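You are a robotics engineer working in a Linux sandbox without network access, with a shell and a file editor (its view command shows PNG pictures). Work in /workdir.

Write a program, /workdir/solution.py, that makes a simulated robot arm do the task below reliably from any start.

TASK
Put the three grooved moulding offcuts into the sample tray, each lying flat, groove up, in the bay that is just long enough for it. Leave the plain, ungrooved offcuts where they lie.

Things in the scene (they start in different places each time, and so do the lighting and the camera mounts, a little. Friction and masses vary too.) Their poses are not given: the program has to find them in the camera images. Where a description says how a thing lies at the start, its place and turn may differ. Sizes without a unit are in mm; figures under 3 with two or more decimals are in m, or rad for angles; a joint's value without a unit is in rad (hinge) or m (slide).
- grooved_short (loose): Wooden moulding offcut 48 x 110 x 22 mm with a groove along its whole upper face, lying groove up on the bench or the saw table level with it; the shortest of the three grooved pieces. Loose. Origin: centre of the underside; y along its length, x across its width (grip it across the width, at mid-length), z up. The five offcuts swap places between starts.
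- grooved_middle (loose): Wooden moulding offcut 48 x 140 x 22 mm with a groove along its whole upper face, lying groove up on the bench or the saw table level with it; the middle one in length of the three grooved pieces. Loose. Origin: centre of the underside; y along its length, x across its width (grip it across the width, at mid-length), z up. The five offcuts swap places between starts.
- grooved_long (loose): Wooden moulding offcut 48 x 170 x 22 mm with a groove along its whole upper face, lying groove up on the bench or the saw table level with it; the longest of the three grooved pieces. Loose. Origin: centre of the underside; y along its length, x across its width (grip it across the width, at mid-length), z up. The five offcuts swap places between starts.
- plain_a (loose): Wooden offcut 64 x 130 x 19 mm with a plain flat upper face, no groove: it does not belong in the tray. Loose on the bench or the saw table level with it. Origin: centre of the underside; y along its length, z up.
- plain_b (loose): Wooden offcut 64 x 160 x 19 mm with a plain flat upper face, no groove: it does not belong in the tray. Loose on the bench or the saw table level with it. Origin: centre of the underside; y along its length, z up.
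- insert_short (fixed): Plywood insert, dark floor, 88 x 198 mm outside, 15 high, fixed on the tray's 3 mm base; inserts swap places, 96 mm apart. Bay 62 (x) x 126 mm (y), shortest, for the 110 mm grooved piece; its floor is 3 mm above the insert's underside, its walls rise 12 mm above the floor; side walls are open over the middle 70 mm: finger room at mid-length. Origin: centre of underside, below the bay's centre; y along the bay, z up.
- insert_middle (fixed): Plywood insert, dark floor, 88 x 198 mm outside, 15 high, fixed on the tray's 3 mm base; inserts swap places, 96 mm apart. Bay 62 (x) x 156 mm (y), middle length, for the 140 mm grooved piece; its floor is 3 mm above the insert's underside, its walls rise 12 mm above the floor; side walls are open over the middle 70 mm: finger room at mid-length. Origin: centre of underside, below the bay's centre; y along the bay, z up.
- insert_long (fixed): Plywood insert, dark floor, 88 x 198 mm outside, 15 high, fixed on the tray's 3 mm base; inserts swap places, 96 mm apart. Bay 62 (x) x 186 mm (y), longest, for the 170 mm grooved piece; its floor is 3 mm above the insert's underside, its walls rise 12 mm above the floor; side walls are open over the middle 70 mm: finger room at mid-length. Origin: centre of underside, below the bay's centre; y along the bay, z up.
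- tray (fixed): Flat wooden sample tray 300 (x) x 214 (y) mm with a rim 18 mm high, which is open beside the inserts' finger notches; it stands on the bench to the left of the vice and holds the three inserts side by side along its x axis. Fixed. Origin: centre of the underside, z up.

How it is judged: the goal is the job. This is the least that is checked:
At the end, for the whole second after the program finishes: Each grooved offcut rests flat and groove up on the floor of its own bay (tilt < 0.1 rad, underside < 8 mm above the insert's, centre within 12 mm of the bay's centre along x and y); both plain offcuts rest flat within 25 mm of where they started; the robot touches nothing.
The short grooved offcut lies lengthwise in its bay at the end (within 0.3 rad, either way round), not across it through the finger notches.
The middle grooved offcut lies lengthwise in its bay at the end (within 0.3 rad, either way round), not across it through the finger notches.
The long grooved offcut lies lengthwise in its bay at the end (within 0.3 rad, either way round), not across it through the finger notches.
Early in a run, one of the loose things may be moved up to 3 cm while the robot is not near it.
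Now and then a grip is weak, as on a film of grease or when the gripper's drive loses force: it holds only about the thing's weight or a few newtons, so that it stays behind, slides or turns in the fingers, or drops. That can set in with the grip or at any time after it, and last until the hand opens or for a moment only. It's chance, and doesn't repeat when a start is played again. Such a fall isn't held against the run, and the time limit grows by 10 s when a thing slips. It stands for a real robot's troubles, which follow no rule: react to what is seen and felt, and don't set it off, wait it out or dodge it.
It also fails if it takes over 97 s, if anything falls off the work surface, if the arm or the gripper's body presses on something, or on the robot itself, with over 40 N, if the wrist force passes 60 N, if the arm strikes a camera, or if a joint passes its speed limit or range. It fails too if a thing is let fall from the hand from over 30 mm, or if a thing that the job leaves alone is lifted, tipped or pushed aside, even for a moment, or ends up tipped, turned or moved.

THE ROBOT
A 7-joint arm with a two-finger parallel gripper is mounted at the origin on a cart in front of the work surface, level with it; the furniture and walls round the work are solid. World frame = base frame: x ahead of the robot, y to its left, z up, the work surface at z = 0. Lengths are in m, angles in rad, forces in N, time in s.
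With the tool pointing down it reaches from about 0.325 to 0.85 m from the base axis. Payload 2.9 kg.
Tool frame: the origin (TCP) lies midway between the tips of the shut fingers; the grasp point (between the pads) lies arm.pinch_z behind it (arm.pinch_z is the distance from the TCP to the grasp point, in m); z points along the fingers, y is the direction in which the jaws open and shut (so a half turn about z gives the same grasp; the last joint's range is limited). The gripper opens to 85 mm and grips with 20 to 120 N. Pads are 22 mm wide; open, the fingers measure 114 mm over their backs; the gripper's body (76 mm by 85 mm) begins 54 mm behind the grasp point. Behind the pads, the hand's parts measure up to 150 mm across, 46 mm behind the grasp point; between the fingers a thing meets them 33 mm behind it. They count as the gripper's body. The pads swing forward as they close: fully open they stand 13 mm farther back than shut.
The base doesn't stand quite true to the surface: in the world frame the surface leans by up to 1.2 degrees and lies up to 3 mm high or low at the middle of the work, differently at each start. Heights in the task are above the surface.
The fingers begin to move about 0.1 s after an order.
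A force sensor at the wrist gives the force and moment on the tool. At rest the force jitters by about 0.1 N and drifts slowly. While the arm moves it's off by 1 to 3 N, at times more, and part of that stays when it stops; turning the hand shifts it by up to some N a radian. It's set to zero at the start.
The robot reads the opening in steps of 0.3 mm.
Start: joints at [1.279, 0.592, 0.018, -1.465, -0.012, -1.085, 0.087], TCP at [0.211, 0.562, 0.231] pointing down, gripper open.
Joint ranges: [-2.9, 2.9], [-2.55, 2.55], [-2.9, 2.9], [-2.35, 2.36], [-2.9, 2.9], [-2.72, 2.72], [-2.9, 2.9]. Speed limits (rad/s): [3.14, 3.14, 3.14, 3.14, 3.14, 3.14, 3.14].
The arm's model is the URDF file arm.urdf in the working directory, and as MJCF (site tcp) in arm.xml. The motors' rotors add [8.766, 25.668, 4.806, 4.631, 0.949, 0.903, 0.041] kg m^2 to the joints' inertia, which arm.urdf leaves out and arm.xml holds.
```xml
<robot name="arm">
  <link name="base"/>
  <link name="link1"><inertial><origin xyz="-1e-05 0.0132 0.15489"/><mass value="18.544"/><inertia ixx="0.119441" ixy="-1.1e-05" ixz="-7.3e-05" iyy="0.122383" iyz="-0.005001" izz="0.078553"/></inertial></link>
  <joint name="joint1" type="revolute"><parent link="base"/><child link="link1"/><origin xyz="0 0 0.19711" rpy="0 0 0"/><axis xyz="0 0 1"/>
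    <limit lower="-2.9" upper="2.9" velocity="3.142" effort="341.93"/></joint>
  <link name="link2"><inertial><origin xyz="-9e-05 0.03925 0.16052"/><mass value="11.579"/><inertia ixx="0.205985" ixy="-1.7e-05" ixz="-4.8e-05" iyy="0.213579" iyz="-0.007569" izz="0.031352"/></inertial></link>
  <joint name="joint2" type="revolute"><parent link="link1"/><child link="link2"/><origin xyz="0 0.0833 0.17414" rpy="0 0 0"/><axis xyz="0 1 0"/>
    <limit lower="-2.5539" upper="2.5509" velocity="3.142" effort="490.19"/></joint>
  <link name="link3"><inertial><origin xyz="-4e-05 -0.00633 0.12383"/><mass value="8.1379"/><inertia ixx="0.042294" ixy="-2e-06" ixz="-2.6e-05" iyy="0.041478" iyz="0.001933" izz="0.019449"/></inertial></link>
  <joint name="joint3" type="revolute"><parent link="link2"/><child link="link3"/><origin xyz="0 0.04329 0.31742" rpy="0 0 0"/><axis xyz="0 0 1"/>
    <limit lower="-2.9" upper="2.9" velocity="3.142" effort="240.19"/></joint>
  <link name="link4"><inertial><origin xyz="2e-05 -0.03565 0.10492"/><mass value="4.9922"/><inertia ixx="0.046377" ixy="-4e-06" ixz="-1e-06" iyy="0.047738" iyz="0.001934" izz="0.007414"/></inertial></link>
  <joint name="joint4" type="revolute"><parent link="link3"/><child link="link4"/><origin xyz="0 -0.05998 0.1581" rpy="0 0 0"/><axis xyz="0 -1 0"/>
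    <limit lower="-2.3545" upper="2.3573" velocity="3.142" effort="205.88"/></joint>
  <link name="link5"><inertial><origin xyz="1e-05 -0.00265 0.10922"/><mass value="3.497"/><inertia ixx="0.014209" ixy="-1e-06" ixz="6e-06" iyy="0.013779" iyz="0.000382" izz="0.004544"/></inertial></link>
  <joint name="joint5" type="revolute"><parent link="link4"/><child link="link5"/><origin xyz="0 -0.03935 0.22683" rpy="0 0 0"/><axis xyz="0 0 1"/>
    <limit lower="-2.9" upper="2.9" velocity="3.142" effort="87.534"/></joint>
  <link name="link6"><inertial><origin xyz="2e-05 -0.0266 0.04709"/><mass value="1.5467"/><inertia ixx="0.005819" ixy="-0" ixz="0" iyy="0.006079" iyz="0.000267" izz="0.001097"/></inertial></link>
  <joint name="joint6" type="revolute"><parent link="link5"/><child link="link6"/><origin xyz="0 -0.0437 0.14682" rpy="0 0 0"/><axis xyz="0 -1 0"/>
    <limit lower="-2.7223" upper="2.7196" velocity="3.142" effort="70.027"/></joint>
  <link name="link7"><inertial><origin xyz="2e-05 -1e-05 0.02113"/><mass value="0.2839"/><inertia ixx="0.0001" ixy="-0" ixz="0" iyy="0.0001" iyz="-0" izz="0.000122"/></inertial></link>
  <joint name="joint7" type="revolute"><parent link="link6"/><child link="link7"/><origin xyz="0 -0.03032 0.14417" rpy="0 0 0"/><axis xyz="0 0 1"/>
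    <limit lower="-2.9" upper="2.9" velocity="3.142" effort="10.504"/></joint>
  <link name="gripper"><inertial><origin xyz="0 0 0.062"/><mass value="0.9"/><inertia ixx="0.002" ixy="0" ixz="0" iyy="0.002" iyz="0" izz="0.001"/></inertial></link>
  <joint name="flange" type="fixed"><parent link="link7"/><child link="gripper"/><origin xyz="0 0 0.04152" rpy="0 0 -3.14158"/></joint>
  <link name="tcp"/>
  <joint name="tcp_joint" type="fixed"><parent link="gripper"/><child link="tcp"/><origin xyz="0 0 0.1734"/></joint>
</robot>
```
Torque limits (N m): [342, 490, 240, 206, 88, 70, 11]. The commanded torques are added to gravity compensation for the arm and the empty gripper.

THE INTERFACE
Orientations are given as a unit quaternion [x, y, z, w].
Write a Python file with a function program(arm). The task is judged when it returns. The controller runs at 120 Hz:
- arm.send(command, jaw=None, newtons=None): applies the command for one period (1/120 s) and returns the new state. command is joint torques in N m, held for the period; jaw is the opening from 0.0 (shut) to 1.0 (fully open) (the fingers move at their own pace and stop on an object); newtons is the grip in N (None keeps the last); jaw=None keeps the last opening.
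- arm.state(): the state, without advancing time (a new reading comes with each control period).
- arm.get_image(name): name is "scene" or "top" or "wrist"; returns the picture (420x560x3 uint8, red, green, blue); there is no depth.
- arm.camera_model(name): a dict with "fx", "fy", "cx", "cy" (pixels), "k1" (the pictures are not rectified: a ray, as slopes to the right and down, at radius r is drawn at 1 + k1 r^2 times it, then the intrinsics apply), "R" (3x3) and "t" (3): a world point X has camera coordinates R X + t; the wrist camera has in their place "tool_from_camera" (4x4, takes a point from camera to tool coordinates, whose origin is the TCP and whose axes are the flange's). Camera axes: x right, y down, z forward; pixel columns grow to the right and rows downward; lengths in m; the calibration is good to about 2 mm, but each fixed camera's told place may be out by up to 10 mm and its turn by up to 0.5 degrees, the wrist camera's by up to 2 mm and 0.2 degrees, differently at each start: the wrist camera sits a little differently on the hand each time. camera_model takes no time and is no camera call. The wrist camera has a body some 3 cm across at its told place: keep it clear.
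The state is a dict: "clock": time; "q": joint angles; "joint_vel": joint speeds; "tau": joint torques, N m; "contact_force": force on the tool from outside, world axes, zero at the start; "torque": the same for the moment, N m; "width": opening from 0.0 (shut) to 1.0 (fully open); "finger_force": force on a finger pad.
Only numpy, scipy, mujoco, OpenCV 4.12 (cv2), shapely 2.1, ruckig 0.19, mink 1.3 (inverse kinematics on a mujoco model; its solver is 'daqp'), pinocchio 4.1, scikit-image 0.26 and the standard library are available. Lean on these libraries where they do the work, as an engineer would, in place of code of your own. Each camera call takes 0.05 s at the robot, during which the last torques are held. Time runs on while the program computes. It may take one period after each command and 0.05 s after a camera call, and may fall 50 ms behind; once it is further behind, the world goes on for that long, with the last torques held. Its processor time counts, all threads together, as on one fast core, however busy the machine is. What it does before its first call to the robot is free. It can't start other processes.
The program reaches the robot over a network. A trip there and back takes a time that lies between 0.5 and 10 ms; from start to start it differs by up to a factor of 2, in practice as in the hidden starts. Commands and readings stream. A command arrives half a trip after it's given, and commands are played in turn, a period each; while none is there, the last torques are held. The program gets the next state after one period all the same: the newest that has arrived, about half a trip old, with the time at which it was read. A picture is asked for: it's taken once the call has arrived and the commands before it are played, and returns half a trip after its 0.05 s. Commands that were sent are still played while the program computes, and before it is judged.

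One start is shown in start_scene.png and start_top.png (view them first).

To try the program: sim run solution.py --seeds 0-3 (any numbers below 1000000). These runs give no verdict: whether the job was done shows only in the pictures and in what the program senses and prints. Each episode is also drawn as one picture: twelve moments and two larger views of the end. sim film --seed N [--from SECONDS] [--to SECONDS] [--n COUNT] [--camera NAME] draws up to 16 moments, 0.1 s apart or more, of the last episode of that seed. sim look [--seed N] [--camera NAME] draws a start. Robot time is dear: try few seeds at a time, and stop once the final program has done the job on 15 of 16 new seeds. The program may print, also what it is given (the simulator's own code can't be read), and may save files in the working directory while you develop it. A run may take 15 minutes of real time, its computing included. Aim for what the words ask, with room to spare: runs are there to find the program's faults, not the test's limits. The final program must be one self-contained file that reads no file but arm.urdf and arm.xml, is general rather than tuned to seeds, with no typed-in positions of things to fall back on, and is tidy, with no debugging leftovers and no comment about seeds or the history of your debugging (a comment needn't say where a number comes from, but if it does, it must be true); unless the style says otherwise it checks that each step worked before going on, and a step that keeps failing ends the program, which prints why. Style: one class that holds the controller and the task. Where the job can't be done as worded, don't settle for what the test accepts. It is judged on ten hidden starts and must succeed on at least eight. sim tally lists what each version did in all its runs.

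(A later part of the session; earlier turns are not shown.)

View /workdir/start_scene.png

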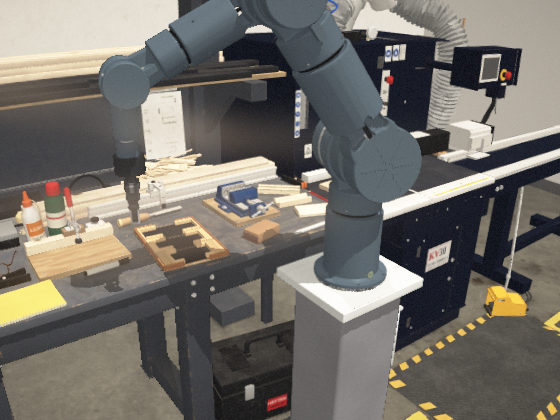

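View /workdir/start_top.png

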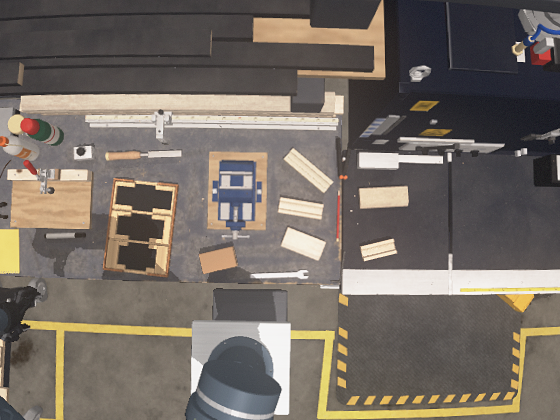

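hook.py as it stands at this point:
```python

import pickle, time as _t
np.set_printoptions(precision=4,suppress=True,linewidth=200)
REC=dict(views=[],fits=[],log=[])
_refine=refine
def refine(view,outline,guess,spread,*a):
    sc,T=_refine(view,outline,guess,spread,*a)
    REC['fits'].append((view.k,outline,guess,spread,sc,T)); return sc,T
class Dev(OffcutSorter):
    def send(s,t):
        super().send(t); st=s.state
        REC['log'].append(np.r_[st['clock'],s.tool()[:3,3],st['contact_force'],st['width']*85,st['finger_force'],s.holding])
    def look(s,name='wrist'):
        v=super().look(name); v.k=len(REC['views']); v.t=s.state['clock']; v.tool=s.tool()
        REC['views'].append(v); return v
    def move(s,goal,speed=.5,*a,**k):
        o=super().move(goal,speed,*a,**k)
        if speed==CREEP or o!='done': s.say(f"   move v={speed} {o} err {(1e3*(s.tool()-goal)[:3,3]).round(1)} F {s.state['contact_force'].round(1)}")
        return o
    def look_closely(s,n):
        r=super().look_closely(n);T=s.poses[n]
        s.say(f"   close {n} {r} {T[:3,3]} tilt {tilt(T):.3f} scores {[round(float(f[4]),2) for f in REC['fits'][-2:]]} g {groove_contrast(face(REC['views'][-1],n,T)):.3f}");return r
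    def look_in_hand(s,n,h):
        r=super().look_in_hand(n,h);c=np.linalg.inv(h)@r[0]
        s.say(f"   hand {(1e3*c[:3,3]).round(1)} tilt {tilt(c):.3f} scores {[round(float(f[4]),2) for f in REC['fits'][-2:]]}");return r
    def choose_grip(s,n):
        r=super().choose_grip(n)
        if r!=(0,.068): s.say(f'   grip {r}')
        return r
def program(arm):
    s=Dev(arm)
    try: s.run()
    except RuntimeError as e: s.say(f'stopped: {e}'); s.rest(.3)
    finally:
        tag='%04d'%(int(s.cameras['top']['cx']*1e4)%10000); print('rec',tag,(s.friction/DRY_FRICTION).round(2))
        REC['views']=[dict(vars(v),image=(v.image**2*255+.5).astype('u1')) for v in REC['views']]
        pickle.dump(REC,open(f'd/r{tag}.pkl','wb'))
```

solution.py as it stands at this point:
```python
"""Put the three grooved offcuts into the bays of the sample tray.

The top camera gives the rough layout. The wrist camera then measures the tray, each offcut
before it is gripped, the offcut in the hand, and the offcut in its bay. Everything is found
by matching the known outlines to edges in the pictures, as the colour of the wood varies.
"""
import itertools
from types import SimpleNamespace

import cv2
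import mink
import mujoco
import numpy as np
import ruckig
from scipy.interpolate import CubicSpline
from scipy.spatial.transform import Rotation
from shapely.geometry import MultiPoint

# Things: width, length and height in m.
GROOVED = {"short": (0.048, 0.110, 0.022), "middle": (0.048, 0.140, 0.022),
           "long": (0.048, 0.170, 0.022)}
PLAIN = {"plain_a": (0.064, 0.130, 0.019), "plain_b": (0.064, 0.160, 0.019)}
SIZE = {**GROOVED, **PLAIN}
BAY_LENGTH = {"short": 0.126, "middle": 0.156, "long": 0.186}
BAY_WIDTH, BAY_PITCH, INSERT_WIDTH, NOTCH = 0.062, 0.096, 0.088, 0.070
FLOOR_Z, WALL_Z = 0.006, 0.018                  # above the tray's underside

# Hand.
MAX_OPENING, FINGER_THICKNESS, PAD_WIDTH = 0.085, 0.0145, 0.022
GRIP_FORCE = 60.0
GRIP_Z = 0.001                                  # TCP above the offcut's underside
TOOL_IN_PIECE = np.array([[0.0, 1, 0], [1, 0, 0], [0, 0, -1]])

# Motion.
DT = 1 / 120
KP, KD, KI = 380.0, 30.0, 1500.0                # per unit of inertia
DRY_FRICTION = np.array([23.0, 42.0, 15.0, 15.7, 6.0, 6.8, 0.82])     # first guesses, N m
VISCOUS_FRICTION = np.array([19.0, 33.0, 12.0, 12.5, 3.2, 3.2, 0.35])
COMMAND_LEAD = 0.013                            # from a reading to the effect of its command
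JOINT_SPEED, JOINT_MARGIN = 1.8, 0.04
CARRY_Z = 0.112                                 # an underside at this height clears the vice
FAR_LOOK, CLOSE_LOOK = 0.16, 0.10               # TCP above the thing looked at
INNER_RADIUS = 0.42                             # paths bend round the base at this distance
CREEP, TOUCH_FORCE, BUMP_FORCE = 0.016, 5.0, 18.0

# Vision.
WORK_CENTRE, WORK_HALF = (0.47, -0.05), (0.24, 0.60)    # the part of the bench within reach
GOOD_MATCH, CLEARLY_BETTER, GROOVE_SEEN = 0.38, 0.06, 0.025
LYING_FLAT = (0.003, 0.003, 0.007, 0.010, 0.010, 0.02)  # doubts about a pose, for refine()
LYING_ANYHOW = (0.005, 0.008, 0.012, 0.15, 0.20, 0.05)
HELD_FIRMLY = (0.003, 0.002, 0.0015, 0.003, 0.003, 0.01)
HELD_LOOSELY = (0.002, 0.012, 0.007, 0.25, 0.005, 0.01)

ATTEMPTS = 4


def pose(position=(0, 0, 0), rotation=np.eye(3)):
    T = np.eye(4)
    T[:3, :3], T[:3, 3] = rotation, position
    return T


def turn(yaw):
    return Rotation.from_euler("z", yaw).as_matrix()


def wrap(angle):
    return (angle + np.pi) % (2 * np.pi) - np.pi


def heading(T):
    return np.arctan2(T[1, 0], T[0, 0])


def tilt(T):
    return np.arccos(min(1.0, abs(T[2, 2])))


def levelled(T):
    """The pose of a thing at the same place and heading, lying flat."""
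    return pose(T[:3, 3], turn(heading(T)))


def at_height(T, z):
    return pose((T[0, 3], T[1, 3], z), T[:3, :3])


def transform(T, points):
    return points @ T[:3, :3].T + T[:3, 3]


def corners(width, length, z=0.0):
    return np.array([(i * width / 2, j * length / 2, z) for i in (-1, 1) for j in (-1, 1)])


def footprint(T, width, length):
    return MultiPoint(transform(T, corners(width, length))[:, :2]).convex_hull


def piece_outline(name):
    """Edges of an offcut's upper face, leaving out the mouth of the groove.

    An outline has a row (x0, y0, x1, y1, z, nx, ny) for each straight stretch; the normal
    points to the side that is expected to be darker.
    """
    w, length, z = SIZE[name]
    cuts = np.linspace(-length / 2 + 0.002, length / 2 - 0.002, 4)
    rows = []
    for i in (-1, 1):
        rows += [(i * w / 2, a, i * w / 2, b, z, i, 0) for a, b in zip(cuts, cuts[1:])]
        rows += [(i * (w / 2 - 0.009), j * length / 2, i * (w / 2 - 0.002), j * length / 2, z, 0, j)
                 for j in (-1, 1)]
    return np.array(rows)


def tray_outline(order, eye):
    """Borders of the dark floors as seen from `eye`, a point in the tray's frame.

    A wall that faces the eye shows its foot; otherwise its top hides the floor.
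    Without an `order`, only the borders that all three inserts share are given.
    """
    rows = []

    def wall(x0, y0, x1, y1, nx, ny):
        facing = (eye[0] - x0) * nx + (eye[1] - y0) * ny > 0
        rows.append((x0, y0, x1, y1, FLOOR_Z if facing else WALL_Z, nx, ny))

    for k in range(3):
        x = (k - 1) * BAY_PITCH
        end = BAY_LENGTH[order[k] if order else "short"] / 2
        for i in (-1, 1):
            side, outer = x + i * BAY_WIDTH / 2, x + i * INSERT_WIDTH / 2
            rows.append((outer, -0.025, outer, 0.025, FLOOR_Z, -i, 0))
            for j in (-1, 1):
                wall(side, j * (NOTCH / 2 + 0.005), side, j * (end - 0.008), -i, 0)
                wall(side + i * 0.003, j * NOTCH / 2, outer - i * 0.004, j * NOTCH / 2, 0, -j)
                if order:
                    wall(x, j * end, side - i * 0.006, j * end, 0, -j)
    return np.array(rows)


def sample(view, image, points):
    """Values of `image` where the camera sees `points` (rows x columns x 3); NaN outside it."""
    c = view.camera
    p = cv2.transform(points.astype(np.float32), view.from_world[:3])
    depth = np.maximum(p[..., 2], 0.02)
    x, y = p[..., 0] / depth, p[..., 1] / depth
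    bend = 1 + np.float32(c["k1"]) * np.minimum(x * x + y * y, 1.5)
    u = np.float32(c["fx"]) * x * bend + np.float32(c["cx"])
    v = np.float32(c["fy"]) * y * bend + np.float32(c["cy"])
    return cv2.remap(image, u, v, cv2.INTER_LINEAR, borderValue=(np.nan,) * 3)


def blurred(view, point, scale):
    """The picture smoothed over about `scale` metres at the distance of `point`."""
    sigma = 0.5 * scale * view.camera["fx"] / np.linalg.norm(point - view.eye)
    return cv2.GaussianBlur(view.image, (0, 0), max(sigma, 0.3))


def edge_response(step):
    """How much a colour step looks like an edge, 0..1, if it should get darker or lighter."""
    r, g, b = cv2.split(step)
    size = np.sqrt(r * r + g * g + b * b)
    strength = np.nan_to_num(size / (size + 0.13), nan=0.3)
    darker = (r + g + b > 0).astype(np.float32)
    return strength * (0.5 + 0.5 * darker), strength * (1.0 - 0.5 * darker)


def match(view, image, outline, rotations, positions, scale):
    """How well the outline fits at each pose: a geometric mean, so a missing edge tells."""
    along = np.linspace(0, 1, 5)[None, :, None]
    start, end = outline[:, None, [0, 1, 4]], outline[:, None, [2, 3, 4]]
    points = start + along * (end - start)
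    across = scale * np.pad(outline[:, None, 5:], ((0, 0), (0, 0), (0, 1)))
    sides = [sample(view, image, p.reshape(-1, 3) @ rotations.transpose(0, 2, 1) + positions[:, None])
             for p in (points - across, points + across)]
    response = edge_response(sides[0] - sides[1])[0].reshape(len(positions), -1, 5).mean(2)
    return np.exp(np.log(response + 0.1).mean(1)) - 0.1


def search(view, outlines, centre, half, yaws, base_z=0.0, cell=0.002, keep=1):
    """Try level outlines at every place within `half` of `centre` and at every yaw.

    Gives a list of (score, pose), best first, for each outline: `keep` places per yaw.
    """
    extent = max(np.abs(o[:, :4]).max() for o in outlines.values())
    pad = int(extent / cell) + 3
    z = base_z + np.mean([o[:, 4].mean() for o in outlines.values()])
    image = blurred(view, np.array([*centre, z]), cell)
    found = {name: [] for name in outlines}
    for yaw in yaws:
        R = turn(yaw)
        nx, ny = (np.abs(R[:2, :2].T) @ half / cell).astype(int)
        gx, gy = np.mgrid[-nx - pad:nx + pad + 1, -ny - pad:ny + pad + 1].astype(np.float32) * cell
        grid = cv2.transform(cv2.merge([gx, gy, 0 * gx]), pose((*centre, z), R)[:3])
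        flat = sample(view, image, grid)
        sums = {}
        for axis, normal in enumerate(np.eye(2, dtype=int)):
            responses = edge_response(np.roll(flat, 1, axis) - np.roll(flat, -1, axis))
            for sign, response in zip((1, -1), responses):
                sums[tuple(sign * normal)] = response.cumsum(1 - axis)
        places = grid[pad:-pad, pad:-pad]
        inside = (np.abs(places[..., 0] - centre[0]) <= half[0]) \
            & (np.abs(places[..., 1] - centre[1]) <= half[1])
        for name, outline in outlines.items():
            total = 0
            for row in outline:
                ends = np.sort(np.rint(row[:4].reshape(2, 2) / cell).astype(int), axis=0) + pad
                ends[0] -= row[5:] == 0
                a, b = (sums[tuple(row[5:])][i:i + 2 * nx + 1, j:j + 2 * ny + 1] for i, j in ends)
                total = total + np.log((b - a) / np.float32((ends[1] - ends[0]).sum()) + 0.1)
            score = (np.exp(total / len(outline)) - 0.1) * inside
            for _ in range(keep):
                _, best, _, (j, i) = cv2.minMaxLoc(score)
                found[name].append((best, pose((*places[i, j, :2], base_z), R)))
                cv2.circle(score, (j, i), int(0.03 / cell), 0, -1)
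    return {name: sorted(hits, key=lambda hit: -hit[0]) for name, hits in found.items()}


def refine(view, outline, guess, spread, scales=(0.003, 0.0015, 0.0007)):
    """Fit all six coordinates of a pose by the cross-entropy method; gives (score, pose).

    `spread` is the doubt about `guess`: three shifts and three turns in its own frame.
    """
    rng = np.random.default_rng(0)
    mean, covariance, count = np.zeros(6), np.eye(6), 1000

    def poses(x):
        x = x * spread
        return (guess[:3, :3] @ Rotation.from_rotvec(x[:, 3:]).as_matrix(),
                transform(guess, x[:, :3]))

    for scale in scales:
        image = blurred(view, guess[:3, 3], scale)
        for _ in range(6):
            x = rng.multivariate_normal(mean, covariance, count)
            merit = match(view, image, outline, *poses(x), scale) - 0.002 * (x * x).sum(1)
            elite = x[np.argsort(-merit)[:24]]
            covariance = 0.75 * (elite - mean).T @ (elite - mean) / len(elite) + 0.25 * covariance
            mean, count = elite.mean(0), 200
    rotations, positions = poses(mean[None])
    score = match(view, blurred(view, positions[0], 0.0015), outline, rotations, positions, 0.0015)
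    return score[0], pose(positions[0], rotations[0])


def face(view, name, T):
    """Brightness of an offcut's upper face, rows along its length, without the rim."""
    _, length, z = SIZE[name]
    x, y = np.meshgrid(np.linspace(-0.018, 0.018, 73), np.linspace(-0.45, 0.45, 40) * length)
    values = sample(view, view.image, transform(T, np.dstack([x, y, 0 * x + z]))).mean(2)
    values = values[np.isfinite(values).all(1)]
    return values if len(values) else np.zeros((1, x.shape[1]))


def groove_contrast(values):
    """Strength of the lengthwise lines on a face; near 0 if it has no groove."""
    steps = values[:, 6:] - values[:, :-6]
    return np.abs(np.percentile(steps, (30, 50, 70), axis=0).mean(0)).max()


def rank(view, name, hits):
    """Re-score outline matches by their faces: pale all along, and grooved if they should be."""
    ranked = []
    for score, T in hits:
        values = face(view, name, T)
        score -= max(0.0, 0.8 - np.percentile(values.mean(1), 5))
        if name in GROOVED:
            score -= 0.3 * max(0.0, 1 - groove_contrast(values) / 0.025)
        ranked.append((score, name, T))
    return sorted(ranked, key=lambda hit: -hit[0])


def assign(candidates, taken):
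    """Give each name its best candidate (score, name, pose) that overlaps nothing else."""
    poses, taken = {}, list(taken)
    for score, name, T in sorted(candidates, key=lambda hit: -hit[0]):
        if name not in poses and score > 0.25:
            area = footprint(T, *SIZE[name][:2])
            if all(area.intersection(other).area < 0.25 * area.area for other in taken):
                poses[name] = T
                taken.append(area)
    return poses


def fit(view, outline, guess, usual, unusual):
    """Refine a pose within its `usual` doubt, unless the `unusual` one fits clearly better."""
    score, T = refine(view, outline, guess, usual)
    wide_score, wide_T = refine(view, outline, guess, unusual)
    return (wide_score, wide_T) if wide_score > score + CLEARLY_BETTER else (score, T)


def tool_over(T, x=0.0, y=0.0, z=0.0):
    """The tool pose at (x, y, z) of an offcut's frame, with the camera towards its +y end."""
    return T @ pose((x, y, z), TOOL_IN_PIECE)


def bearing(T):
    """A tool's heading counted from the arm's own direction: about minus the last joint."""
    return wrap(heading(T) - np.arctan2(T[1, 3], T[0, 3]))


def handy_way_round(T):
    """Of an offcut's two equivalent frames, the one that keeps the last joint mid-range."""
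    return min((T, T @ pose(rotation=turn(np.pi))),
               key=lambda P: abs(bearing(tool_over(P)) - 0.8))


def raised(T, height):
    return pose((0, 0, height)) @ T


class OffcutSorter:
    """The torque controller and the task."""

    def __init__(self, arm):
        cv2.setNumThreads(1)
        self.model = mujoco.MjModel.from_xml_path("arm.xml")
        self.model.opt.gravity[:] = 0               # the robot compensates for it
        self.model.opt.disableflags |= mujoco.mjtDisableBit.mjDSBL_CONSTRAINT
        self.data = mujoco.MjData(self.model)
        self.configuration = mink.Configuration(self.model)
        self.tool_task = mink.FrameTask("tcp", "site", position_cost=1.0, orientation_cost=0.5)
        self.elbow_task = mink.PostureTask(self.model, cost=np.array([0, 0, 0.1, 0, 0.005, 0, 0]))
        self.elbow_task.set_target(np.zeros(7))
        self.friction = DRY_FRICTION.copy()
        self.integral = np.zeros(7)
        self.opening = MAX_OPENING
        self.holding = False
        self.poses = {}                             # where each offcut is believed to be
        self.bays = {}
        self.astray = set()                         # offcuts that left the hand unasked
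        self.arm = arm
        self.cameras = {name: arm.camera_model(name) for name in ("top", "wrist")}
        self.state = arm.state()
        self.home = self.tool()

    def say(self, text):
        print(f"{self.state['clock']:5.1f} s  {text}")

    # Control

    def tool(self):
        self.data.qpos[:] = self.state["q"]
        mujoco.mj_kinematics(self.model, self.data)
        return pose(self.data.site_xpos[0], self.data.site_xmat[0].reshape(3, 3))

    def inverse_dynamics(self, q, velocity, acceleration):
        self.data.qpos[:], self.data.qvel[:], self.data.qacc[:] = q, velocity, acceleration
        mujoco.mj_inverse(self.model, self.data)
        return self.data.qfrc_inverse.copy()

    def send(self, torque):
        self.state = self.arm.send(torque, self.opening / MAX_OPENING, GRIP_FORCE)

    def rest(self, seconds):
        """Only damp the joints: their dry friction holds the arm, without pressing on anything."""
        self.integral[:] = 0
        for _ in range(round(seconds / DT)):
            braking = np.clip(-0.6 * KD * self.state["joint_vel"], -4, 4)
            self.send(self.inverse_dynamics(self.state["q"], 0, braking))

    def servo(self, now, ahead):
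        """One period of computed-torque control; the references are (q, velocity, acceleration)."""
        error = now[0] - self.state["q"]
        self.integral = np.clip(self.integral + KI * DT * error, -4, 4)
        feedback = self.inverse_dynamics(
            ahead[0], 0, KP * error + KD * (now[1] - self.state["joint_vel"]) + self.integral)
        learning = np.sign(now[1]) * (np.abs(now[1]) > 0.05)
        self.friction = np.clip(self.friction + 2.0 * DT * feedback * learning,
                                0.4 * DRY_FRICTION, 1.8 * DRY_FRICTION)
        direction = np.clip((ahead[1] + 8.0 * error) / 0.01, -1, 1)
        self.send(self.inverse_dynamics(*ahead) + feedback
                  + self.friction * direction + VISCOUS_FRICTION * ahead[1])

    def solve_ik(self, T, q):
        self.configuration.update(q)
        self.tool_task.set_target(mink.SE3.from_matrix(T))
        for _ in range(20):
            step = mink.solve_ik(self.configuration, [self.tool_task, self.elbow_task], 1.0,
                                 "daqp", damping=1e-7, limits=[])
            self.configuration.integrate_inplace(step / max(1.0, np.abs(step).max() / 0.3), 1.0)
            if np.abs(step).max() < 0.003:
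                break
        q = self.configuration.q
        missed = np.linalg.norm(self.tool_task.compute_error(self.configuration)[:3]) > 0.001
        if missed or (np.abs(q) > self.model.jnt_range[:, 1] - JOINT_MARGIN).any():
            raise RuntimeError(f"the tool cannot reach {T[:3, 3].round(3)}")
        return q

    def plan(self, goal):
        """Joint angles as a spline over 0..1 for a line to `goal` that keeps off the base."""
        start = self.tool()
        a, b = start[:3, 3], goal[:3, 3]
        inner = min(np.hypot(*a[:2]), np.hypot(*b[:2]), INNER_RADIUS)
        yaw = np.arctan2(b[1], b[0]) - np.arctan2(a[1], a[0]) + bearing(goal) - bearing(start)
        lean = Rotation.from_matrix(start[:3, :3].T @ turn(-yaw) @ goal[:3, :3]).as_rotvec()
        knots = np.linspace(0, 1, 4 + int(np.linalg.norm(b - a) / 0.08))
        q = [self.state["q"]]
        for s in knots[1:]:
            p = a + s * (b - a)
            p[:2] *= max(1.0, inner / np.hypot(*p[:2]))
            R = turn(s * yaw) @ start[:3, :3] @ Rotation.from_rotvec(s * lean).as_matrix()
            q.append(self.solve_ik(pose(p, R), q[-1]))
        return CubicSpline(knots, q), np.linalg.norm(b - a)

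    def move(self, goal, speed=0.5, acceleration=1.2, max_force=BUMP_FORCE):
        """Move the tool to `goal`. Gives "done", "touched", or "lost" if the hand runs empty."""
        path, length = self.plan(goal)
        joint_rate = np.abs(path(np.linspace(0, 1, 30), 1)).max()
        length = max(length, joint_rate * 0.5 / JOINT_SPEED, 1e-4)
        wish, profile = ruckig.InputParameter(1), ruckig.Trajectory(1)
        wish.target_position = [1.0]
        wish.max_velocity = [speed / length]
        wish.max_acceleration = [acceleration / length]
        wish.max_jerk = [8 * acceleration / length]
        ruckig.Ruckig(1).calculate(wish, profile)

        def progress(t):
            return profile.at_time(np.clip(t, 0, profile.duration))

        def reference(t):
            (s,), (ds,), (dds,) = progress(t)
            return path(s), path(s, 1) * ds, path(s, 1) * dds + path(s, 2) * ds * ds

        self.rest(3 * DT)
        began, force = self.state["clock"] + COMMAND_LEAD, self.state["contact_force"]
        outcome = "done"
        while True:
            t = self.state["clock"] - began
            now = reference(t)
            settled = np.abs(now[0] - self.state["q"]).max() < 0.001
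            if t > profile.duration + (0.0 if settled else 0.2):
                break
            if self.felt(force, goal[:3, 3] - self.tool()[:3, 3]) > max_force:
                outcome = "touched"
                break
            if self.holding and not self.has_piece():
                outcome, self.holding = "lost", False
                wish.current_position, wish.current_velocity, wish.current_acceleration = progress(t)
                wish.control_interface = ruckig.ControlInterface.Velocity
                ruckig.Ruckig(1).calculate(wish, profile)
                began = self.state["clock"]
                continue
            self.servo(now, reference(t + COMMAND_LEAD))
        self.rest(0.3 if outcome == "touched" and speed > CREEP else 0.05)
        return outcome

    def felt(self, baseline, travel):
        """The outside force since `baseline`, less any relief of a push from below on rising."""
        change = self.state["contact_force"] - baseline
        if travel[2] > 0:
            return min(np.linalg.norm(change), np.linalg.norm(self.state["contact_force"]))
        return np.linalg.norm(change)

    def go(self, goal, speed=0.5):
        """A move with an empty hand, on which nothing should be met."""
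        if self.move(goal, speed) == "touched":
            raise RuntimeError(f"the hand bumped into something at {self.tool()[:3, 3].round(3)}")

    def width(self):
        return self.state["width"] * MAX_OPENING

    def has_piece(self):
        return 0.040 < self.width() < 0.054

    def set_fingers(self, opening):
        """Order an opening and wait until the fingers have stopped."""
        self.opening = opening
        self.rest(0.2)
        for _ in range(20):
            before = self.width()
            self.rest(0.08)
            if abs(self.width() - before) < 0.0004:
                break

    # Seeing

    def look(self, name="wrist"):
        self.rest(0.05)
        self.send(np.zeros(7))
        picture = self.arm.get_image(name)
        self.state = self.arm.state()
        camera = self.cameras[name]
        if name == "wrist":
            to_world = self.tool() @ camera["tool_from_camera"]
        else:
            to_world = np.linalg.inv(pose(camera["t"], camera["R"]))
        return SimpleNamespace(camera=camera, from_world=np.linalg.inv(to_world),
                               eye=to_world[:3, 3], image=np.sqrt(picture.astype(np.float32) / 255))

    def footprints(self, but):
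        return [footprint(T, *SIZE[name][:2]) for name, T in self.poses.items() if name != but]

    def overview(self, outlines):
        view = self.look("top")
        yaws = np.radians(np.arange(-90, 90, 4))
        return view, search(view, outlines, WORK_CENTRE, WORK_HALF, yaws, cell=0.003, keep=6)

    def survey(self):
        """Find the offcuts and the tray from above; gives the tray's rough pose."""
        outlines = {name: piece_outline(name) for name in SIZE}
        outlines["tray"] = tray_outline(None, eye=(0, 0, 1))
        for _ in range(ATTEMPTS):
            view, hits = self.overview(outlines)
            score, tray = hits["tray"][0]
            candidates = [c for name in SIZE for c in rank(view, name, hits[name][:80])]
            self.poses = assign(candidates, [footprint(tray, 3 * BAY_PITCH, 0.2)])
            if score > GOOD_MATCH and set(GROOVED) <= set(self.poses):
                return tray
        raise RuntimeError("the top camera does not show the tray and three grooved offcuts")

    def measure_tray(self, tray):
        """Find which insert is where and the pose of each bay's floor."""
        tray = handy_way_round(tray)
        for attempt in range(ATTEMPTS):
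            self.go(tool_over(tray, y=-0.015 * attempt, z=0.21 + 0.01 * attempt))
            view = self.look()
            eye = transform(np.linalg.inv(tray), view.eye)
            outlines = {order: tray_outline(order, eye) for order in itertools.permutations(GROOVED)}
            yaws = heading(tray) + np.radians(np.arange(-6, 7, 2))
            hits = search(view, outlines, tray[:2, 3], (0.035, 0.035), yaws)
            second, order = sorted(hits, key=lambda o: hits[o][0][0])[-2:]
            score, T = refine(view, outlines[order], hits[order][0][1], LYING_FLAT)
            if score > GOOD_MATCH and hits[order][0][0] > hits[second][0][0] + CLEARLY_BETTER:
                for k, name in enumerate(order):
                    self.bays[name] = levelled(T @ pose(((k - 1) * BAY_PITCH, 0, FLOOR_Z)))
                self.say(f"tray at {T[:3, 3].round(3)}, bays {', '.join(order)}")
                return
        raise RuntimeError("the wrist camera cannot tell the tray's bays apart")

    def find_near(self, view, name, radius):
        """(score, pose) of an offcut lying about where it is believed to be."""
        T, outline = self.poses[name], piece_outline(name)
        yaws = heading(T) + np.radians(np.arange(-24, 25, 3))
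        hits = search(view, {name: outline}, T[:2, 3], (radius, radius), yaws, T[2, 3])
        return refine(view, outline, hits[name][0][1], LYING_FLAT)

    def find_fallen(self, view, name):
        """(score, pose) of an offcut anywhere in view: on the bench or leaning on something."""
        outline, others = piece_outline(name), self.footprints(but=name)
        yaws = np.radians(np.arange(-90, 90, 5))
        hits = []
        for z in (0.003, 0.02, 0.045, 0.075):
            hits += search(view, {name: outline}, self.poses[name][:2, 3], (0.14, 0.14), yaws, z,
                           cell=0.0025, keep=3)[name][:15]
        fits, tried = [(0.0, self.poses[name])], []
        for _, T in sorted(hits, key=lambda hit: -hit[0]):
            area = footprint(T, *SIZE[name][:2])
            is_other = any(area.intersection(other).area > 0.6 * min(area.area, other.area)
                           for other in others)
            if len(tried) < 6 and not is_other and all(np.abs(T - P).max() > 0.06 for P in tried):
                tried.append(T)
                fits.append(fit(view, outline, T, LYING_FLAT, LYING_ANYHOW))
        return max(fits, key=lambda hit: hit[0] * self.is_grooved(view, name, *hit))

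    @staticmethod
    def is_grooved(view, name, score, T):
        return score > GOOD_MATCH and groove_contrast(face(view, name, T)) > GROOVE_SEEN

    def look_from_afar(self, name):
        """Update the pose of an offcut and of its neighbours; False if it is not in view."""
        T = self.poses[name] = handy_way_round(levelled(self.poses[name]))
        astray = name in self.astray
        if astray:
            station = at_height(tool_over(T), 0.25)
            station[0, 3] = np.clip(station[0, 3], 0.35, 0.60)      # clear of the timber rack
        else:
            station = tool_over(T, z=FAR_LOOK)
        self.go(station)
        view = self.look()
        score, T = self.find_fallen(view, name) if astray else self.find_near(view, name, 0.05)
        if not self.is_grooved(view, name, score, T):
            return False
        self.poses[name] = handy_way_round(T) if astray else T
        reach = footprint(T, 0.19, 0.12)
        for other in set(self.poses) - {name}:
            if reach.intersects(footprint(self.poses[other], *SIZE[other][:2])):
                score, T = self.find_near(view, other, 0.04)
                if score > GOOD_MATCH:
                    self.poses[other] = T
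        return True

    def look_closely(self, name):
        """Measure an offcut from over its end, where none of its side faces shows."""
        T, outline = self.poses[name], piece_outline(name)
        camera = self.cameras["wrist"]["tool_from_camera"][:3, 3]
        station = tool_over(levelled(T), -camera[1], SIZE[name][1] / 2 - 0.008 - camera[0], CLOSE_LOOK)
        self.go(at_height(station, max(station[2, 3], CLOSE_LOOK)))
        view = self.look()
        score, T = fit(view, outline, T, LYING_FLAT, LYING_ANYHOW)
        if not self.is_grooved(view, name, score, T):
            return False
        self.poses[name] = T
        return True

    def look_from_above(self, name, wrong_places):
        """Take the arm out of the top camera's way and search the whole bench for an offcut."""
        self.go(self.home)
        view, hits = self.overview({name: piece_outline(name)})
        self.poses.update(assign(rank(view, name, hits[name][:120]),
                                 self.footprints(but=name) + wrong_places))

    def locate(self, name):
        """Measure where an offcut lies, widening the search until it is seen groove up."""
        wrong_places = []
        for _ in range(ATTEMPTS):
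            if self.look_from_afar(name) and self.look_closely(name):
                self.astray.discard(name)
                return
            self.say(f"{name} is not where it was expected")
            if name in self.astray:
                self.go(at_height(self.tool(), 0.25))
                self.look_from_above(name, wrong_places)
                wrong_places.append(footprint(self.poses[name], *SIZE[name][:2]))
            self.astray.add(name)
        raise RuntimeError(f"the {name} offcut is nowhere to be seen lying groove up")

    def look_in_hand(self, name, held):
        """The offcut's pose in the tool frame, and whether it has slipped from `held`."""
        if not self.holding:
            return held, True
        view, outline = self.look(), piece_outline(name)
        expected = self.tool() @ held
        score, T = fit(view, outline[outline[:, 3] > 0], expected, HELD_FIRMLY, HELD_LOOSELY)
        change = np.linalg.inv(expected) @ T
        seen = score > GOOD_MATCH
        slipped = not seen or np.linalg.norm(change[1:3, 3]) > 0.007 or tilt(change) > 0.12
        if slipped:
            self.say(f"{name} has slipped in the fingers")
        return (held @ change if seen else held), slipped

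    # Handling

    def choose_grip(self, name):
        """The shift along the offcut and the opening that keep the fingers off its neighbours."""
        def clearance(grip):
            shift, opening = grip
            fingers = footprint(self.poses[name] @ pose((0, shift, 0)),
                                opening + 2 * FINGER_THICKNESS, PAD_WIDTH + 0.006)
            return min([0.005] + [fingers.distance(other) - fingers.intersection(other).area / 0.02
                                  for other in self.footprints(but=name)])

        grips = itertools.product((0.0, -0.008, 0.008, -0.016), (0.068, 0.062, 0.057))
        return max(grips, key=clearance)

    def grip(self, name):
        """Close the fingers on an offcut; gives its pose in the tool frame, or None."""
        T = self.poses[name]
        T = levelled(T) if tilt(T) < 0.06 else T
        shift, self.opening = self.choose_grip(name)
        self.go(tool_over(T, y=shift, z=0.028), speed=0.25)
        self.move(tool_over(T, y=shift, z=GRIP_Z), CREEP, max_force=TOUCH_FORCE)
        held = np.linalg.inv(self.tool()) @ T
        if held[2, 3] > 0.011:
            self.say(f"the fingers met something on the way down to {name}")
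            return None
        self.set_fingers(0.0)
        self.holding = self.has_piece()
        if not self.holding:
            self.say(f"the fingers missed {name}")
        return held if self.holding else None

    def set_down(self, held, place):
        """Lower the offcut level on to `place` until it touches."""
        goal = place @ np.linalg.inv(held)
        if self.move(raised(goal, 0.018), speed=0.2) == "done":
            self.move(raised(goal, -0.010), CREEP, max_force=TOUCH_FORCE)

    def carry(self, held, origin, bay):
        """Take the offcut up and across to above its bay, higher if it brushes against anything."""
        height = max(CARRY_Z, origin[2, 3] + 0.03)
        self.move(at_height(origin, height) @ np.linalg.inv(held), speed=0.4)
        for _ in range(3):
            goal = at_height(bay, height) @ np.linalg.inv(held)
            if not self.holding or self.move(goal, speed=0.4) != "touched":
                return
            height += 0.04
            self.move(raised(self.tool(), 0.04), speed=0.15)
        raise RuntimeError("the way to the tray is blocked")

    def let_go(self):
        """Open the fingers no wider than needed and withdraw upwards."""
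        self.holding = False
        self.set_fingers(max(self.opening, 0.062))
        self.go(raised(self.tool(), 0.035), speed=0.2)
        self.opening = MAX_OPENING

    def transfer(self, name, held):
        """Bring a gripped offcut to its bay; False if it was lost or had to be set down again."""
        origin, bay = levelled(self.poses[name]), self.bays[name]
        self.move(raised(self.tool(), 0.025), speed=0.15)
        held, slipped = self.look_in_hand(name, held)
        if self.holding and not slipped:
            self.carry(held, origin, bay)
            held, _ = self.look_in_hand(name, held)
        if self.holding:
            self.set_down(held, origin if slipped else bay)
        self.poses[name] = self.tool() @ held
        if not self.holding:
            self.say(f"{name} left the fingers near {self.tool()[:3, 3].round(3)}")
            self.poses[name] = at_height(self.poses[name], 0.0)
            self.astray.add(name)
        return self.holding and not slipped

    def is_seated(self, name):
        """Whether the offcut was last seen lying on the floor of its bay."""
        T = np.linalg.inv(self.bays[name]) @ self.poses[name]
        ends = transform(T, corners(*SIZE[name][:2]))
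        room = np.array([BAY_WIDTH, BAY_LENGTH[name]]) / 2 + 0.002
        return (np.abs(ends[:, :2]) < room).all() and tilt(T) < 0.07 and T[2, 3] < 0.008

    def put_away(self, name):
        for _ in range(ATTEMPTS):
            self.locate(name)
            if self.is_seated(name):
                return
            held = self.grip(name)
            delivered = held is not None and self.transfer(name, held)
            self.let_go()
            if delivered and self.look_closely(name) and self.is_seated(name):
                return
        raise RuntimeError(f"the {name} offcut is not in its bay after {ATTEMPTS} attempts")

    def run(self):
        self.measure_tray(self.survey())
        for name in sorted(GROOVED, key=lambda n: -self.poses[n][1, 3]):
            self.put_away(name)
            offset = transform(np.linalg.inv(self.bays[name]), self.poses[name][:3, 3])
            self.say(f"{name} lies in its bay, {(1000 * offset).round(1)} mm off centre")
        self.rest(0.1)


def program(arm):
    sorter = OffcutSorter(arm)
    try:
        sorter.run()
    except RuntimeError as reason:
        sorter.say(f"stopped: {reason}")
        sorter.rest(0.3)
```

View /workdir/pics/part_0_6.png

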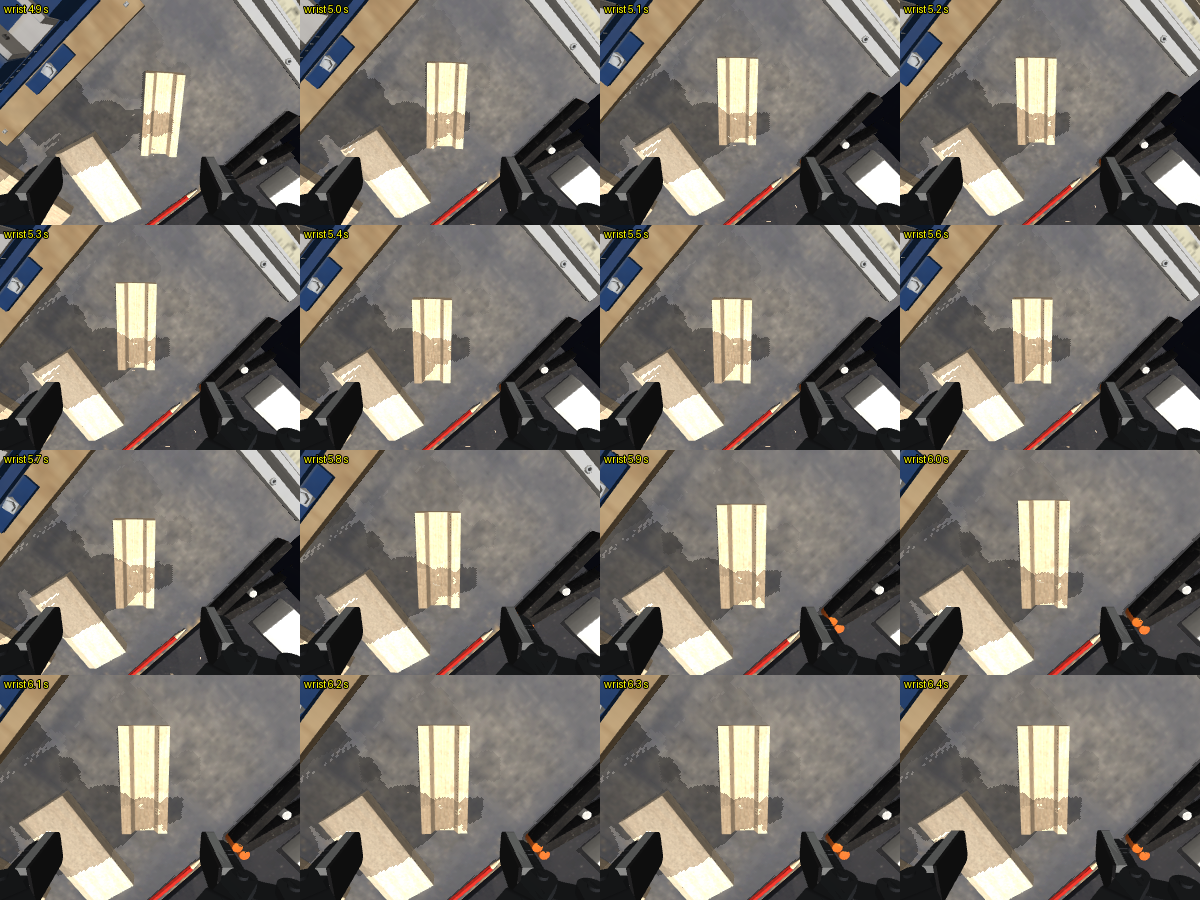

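```bash
cd /workdir; python3 - <<'E'
s=open('solution.py').read()
a=s.index('    def find_near(');b=s.index('    def find_fallen(')
s=s[:a]+'''    def find_near(self, view, name):
        """(score, pose) of an offcut that lies where it is believed to, or has been moved a bit."""
        T, outline = self.poses[name], piece_outline(name)
        yaws = heading(T) + np.radians(np.arange(-24, 25, 3))
        hits = search(view, {name: outline}, T[:2, 3], (0.05, 0.05), yaws, T[2, 3])
        stayed = refine(view, outline, T, LYING_FLAT)
        moved = refine(view, outline, hits[name][0][1], LYING_FLAT)
        return moved if moved[0] > stayed[0] + CLEARLY_BETTER else stayed

    def update_neighbours(self, view, name):
        """Measure the offcuts near enough to the named one to be in the fingers' way."""
        target = self.poses[name]
        for other in sorted(set(self.poses) - {name} - self.done):
            if footprint(target, 0.19, 0.12).intersects(footprint(self.poses[other], *SIZE[other][:2])):
                score, T = self.find_near(view, other)
                if score > GOOD_MATCH + CLEARLY_BETTER and np.linalg.norm((T - target)[:2, 3]) > 0.05:
                    self.poses[other] = T

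'''+s[b:]
s=s.replace("self.find_near(view, name, 0.05)","self.find_near(view, name)")
a=s.index('        reach = footprint(T, 0.19');b=s.index('    def look_from_above(')
s=s[:a]+'''        self.update_neighbours(view, name)
        return True

    def look_closely(self, name):
        """Measure an offcut from over its end, where none of its side faces shows."""
        camera = self.cameras["wrist"]["tool_from_camera"][:3, 3]
        along = SIZE[name][1] / 2 - 0.008 - camera[0]
        for _ in range(2):
            before = self.poses[name]
            station = tool_over(levelled(before), -camera[1], along, CLOSE_LOOK)
            self.go(at_height(station, max(station[2, 3], CLOSE_LOOK)))
            view = self.look()
            score, T = self.find_near(view, name)
            leaning = refine(view, piece_outline(name), before, LYING_ANYHOW)
            if leaning[0] > score + CLEARLY_BETTER:
                score, T = leaning
            if not self.is_grooved(view, name, score, T):
                return False
            self.poses[name] = T
            if np.linalg.norm((T - before)[:2, 3]) < 0.008:
                break
        self.update_neighbours(view, name)
        return True

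'''+s[b:]
a=s.index('    def look_in_hand(');b=s.index('    # Handling')
s=s[:a]+'''    def look_between_fingers(self, name, expected):
        """An offcut's pose in the tool frame, and whether it has shifted from the `expected` one."""
        view, outline = self.look(), piece_outline(name)
        guess = self.tool() @ expected
        score, T = fit(view, outline[outline[:, 3] > 0], guess, HELD_FIRMLY, HELD_LOOSELY)
        change = np.linalg.inv(guess) @ T
        seen = score > GOOD_MATCH
        shifted = not seen or np.linalg.norm(change[:3, 3]) > 0.008 or tilt(change) > 0.12
        if shifted:
            self.say(f"{name} has shifted between the fingers")
        return (expected @ change if seen else expected), shifted

'''+s[b:]
s=s.replace('''speed=0.25)
        self.move(tool_over''','''speed=0.25)
        if self.look_between_fingers(name, np.linalg.inv(self.tool()) @ T)[1]:
            return None
        self.move(tool_over''')
s=s.replace('''        held, slipped = self.look_in_hand(name, held)
        if self.holding and not slipped:
            self.carry(held, origin, bay)
            held, _ = self.look_in_hand(name, held)
        if self.holding:
            self.set_down(held, origin if slipped else bay)
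''','''        slipped = False
        if self.holding:
            held, slipped = self.look_between_fingers(name, held)
        if self.holding and not slipped:
            self.carry(held, origin, bay)
            if self.holding:
                held, _ = self.look_between_fingers(name, held)
        if self.holding:
            self.set_down(held, origin if slipped else bay)
''')
s=s.replace("        self.bays = {}\n","        self.bays = {}\n        self.done = set()\n")
s=s.replace("            self.put_away(name)\n","            self.put_away(name)\n            self.done.add(name)\n")
open('solution.py','w').write(s)
h=open('hook.py').read().replace('look_in_hand','look_between_fingers').replace("REC['fits'][-2:]]} g","REC['fits'] if f[0]==len(REC['views'])-1]} g")
open('hook.py','w').write(h)
E
cat solution.py hook.py > dev.py; sim run dev.py --seeds 5; sim run dev.py --seeds 9;  sim run dev.py --seeds 13
```

```text
seed 5: ran (49.21 s, 2.62 s of it while the program computed)
  peaks (forces smoothed over 0.04 s; joint_speed as a share of its limit): {'wrist_N': 15.05, 'joint_speed': 0.46}
  printed:
      3.1 s  tray at [0.444 0.305 0.009], bays middle, short, long
      6.0 s     close middle True [ 0.4184 -0.1865 -0.0032] tilt 0.011 scores [0.74, 0.74, 0.74, 0.71, 0.7] g 0.160
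      6.0 s     grip (-0.016, 0.057)
      7.2 s     hand [ 0.2 -0.2  0.5] tilt 0.000 scores [0.67, 0.67]
      9.1 s     move v=0.016 done err [0.2 0.  0.2] F [-0.6 -0.5  0.4]
     10.0 s     hand [-0.5 -0.3 -0.1] tilt 0.001 scores [0.69, 0.69]
     12.8 s     hand [-0.2  0.2 -1. ] tilt 0.002 scores [0.75, 0.76]
     15.2 s     move v=0.016 touched err [0.3 0.4 5.4] F [-1.6 -0.1  2.4]
     17.4 s     close middle True [0.349  0.3126 0.0114] tilt 0.006 scores [0.82, 0.82, 0.82] g 0.186
     17.4 s  middle lies in its bay, [ 0.3  0.9 -3.8] mm off centre
     20.6 s     close long True [ 0.3497 -0.3707 -0.0043] tilt 0.036 scores [0.61, 0.6, 0.65] g 0.202
     21.5 s     hand [-1.   1.2 -4.3] tilt 0.000 scores [0.77, 0.78]
     23.5 s     move v=0.016 done err [0.5 0.2 0.2] F [ 1.7 -0.5  0.8]
     24.5 s     hand [-1.3  0.8 -3.3] tilt 0.001 scores [0.81, 0.83]
     27.9 s     hand [ 0.  -0.3 -2.1] tilt 0.003 scores [0.74, 0.75]
     30.5 s     move v=0.016 touched err [0.2 0.5 4.1] F [-1.5 -0.9  4.3]
     32.4 s     close long True [0.5405 0.2996 0.0151] tilt 0.013 scores [0.81, 0.81, 0.81] g 0.125
     32.4 s  long lies in its bay, [0.4 0.3 0.8] mm off centre
     35.7 s     close short True [ 0.4837 -0.4532 -0.007 ] tilt 0.002 scores [0.85, 0.85, 0.85] g 0.222
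     36.7 s     hand [ 0.  -0.1 -0.1] tilt 0.001 scores [0.82, 0.82]
     38.6 s     move v=0.016 done err [-0.   0.   0.1] F [ 1.5 -1.   0.2]
     39.6 s     hand [-1.  -0.1 -1.5] tilt 0.001 scores [0.82, 0.82]
     43.4 s     hand [-0.1 -0.3 -0.7] tilt 0.002 scores [0.81, 0.81]
     45.8 s     move v=0.016 touched err [0.4 0.3 5.8] F [-2.2 -1.2  5.3]
     47.7 s     close short True [0.4449 0.3063 0.0116] tilt 0.005 scores [0.85, 0.85, 0.85] g 0.160
     47.7 s  short lies in its bay, [ 0.5  0.7 -3.1] mm off centre
    rec 1459 [1.   1.05 0.98 1.   0.99 1.02 1.01]
seed 5 drawn, picture: /workdir/pics/film_4_5.png
1 run
seed 9: ran (48.23 s, 3.39 s of it while the program computed)
  peaks (forces smoothed over 0.04 s; joint_speed as a share of its limit): {'wrist_N': 17.11, 'joint_speed': 0.47}
  printed:
      3.4 s  tray at [0.49  0.274 0.001], bays short, middle, long
      6.1 s     close short True [ 0.3808 -0.164   0.0025] tilt 0.003 scores [0.71, 0.71, 0.71] g 0.208
      7.1 s     hand [-0.1 -0.4 -0.2] tilt 0.000 scores [0.76, 0.76]
      9.0 s     move v=0.016 done err [ 0.5 -0.1  0.2] F [-0.   0.2 -0.3]
     10.0 s     hand [-0.1 -0.4 -1.1] tilt 0.000 scores [0.79, 0.79]
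     12.8 s     hand [ 0.  -0.1  0.4] tilt 0.001 scores [0.79, 0.79]
     15.3 s     move v=0.016 touched err [0.4 0.7 7.8] F [-0.9  0.7  4.5]
     17.3 s     close short True [0.3954 0.2671 0.0053] tilt 0.003 scores [0.81, 0.81, 0.81] g 0.203
     17.3 s  short lies in its bay, [ 0.7  1.  -1.8] mm off centre
     20.2 s     close middle True [ 0.5465 -0.2005  0.001 ] tilt 0.001 scores [0.75, 0.75, 0.75, 0.69, 0.67] g 0.198
     21.3 s     hand [-0.1 -0.3 -1. ] tilt 0.000 scores [0.74, 0.74]
     23.2 s     move v=0.016 done err [ 0.3 -0.   0.2] F [-0.3  0.2 -0.5]
     24.3 s     hand [-0.4 -0.3 -2. ] tilt 0.001 scores [0.75, 0.76]
     26.9 s     hand [-0.  -0.  -0.2] tilt 0.001 scores [0.77, 0.77]
     29.5 s     move v=0.016 touched err [0.4 0.2 5.6] F [-1.2  0.2  2.2]
     31.4 s     close middle True [0.4908 0.2754 0.0044] tilt 0.006 scores [0.77, 0.77, 0.77] g 0.203
     31.4 s  middle lies in its bay, [ 0.6  0.7 -2.5] mm off centre
     34.5 s     close long True [ 0.4625 -0.4207  0.0026] tilt 0.009 scores [0.81, 0.81, 0.81, 0.44, 0.43] g 0.151
     35.6 s     hand [-0.2 -0.3 -1.5] tilt 0.001 scores [0.83, 0.83]
     37.5 s     move v=0.016 done err [0.7 0.  0.3] F [-0.3 -0.9 -0.3]
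     38.5 s     hand [-0.4 -0.4 -2.1] tilt 0.001 scores [0.82, 0.83]
     42.0 s     hand [-0.3 -0.5 -2.5] tilt 0.013 scores [0.62, 0.69]
     44.8 s     move v=0.016 touched err [0.2 0.7 1.2] F [-0.   0.4  0.6]
     46.7 s     close long True [0.5869 0.2844 0.0006] tilt 0.003 scores [0.78, 0.78, 0.77] g 0.189
     46.7 s  long lies in its bay, [ 1.   1.1 -6. ] mm off centre
    rec 1459 [1.   1.07 0.98 1.03 0.98 1.02 1.02]
seed 9 drawn, picture: /workdir/pics/film_5_9.png
1 run
seed 13: ran (49.86 s, 3.27 s of it while the program computed)
  peaks (forces smoothed over 0.04 s; joint_speed as a share of its limit): {'wrist_N': 13.58, 'joint_speed': 0.41}
  printed:
      3.5 s  tray at [0.454 0.358 0.003], bays short, middle, long
      6.5 s     close middle True [ 0.4017 -0.1855  0.0027] tilt 0.004 scores [0.74, 0.74, 0.74] g 0.103
      7.5 s     hand [-0.1 -0.2 -0.3] tilt 0.000 scores [0.72, 0.72]
      9.4 s     move v=0.016 done err [ 0.6 -0.1  0.2] F [ 0.1 -0.7  0. ]
     10.4 s     hand [ 0.3 -0.3 -1.1] tilt 0.001 scores [0.75, 0.75]
     13.4 s     hand [-0.1 -0.2 -0.4] tilt 0.001 scores [0.73, 0.73]
     15.6 s     move v=0.016 touched err [ 0.4  0.9 11.1] F [-0.7 -0.4  1.7]
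     17.7 s     close middle True [0.4544 0.3593 0.0111] tilt 0.002 scores [0.81, 0.81, 0.81] g 0.109
     17.7 s  middle lies in its bay, [0.6 1.5 2.2] mm off centre
     21.2 s     close short True [ 0.3255 -0.3887  0.0022] tilt 0.006 scores [0.55, 0.55, 0.55, 0.24, 0.26] g 0.155
     22.2 s     hand [-0.   2.1 -0.4] tilt 0.001 scores [0.68, 0.66]
     24.2 s     move v=0.016 done err [ 0.2 -0.4  0.3] F [0.9 0.8 0.1]
     25.2 s     hand [-0.2  2.4 -2.4] tilt 0.002 scores [0.74, 0.74]
     28.6 s     hand [ 0.3 -2.6  0.9] tilt 0.003 scores [0.69, 0.69]
     30.8 s     move v=0.016 touched err [ 0.6  0.6 11.5] F [-0.9 -0.9  4.8]
     32.8 s     close short True [0.3589 0.3654 0.0121] tilt 0.004 scores [0.81, 0.81, 0.81] g 0.096
     32.8 s  short lies in its bay, [0.9 0.9 2.5] mm off centre
     36.3 s     close long True [ 0.4646 -0.447  -0.0006] tilt 0.004 scores [0.82, 0.82, 0.82] g 0.105
     37.5 s     hand [-0.1 -0.  -0.5] tilt 0.000 scores [0.82, 0.82]
     39.4 s     move v=0.016 done err [0.4 0.  0.3] F [0.9 0.9 0. ]
     40.4 s     hand [-0.5  0.1 -2.9] tilt 0.001 scores [0.82, 0.82]
     44.0 s     hand [ 0.  -0.5 -0. ] tilt 0.001 scores [0.66, 0.67]
     46.4 s     move v=0.016 touched err [ 0.8 -0.   8. ] F [-0.7 -0.9  3.6]
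     48.3 s     close long True [0.5508 0.3515 0.0079] tilt 0.005 scores [0.78, 0.78, 0.77] g 0.105
     48.3 s  long lies in its bay, [ 1.3  0.5 -0.3] mm off centre
    rec 1459 [1.   1.07 0.98 1.02 1.   1.02 0.99]
seed 13 drawn, picture: /workdir/pics/film_6_13.png
1 run
```

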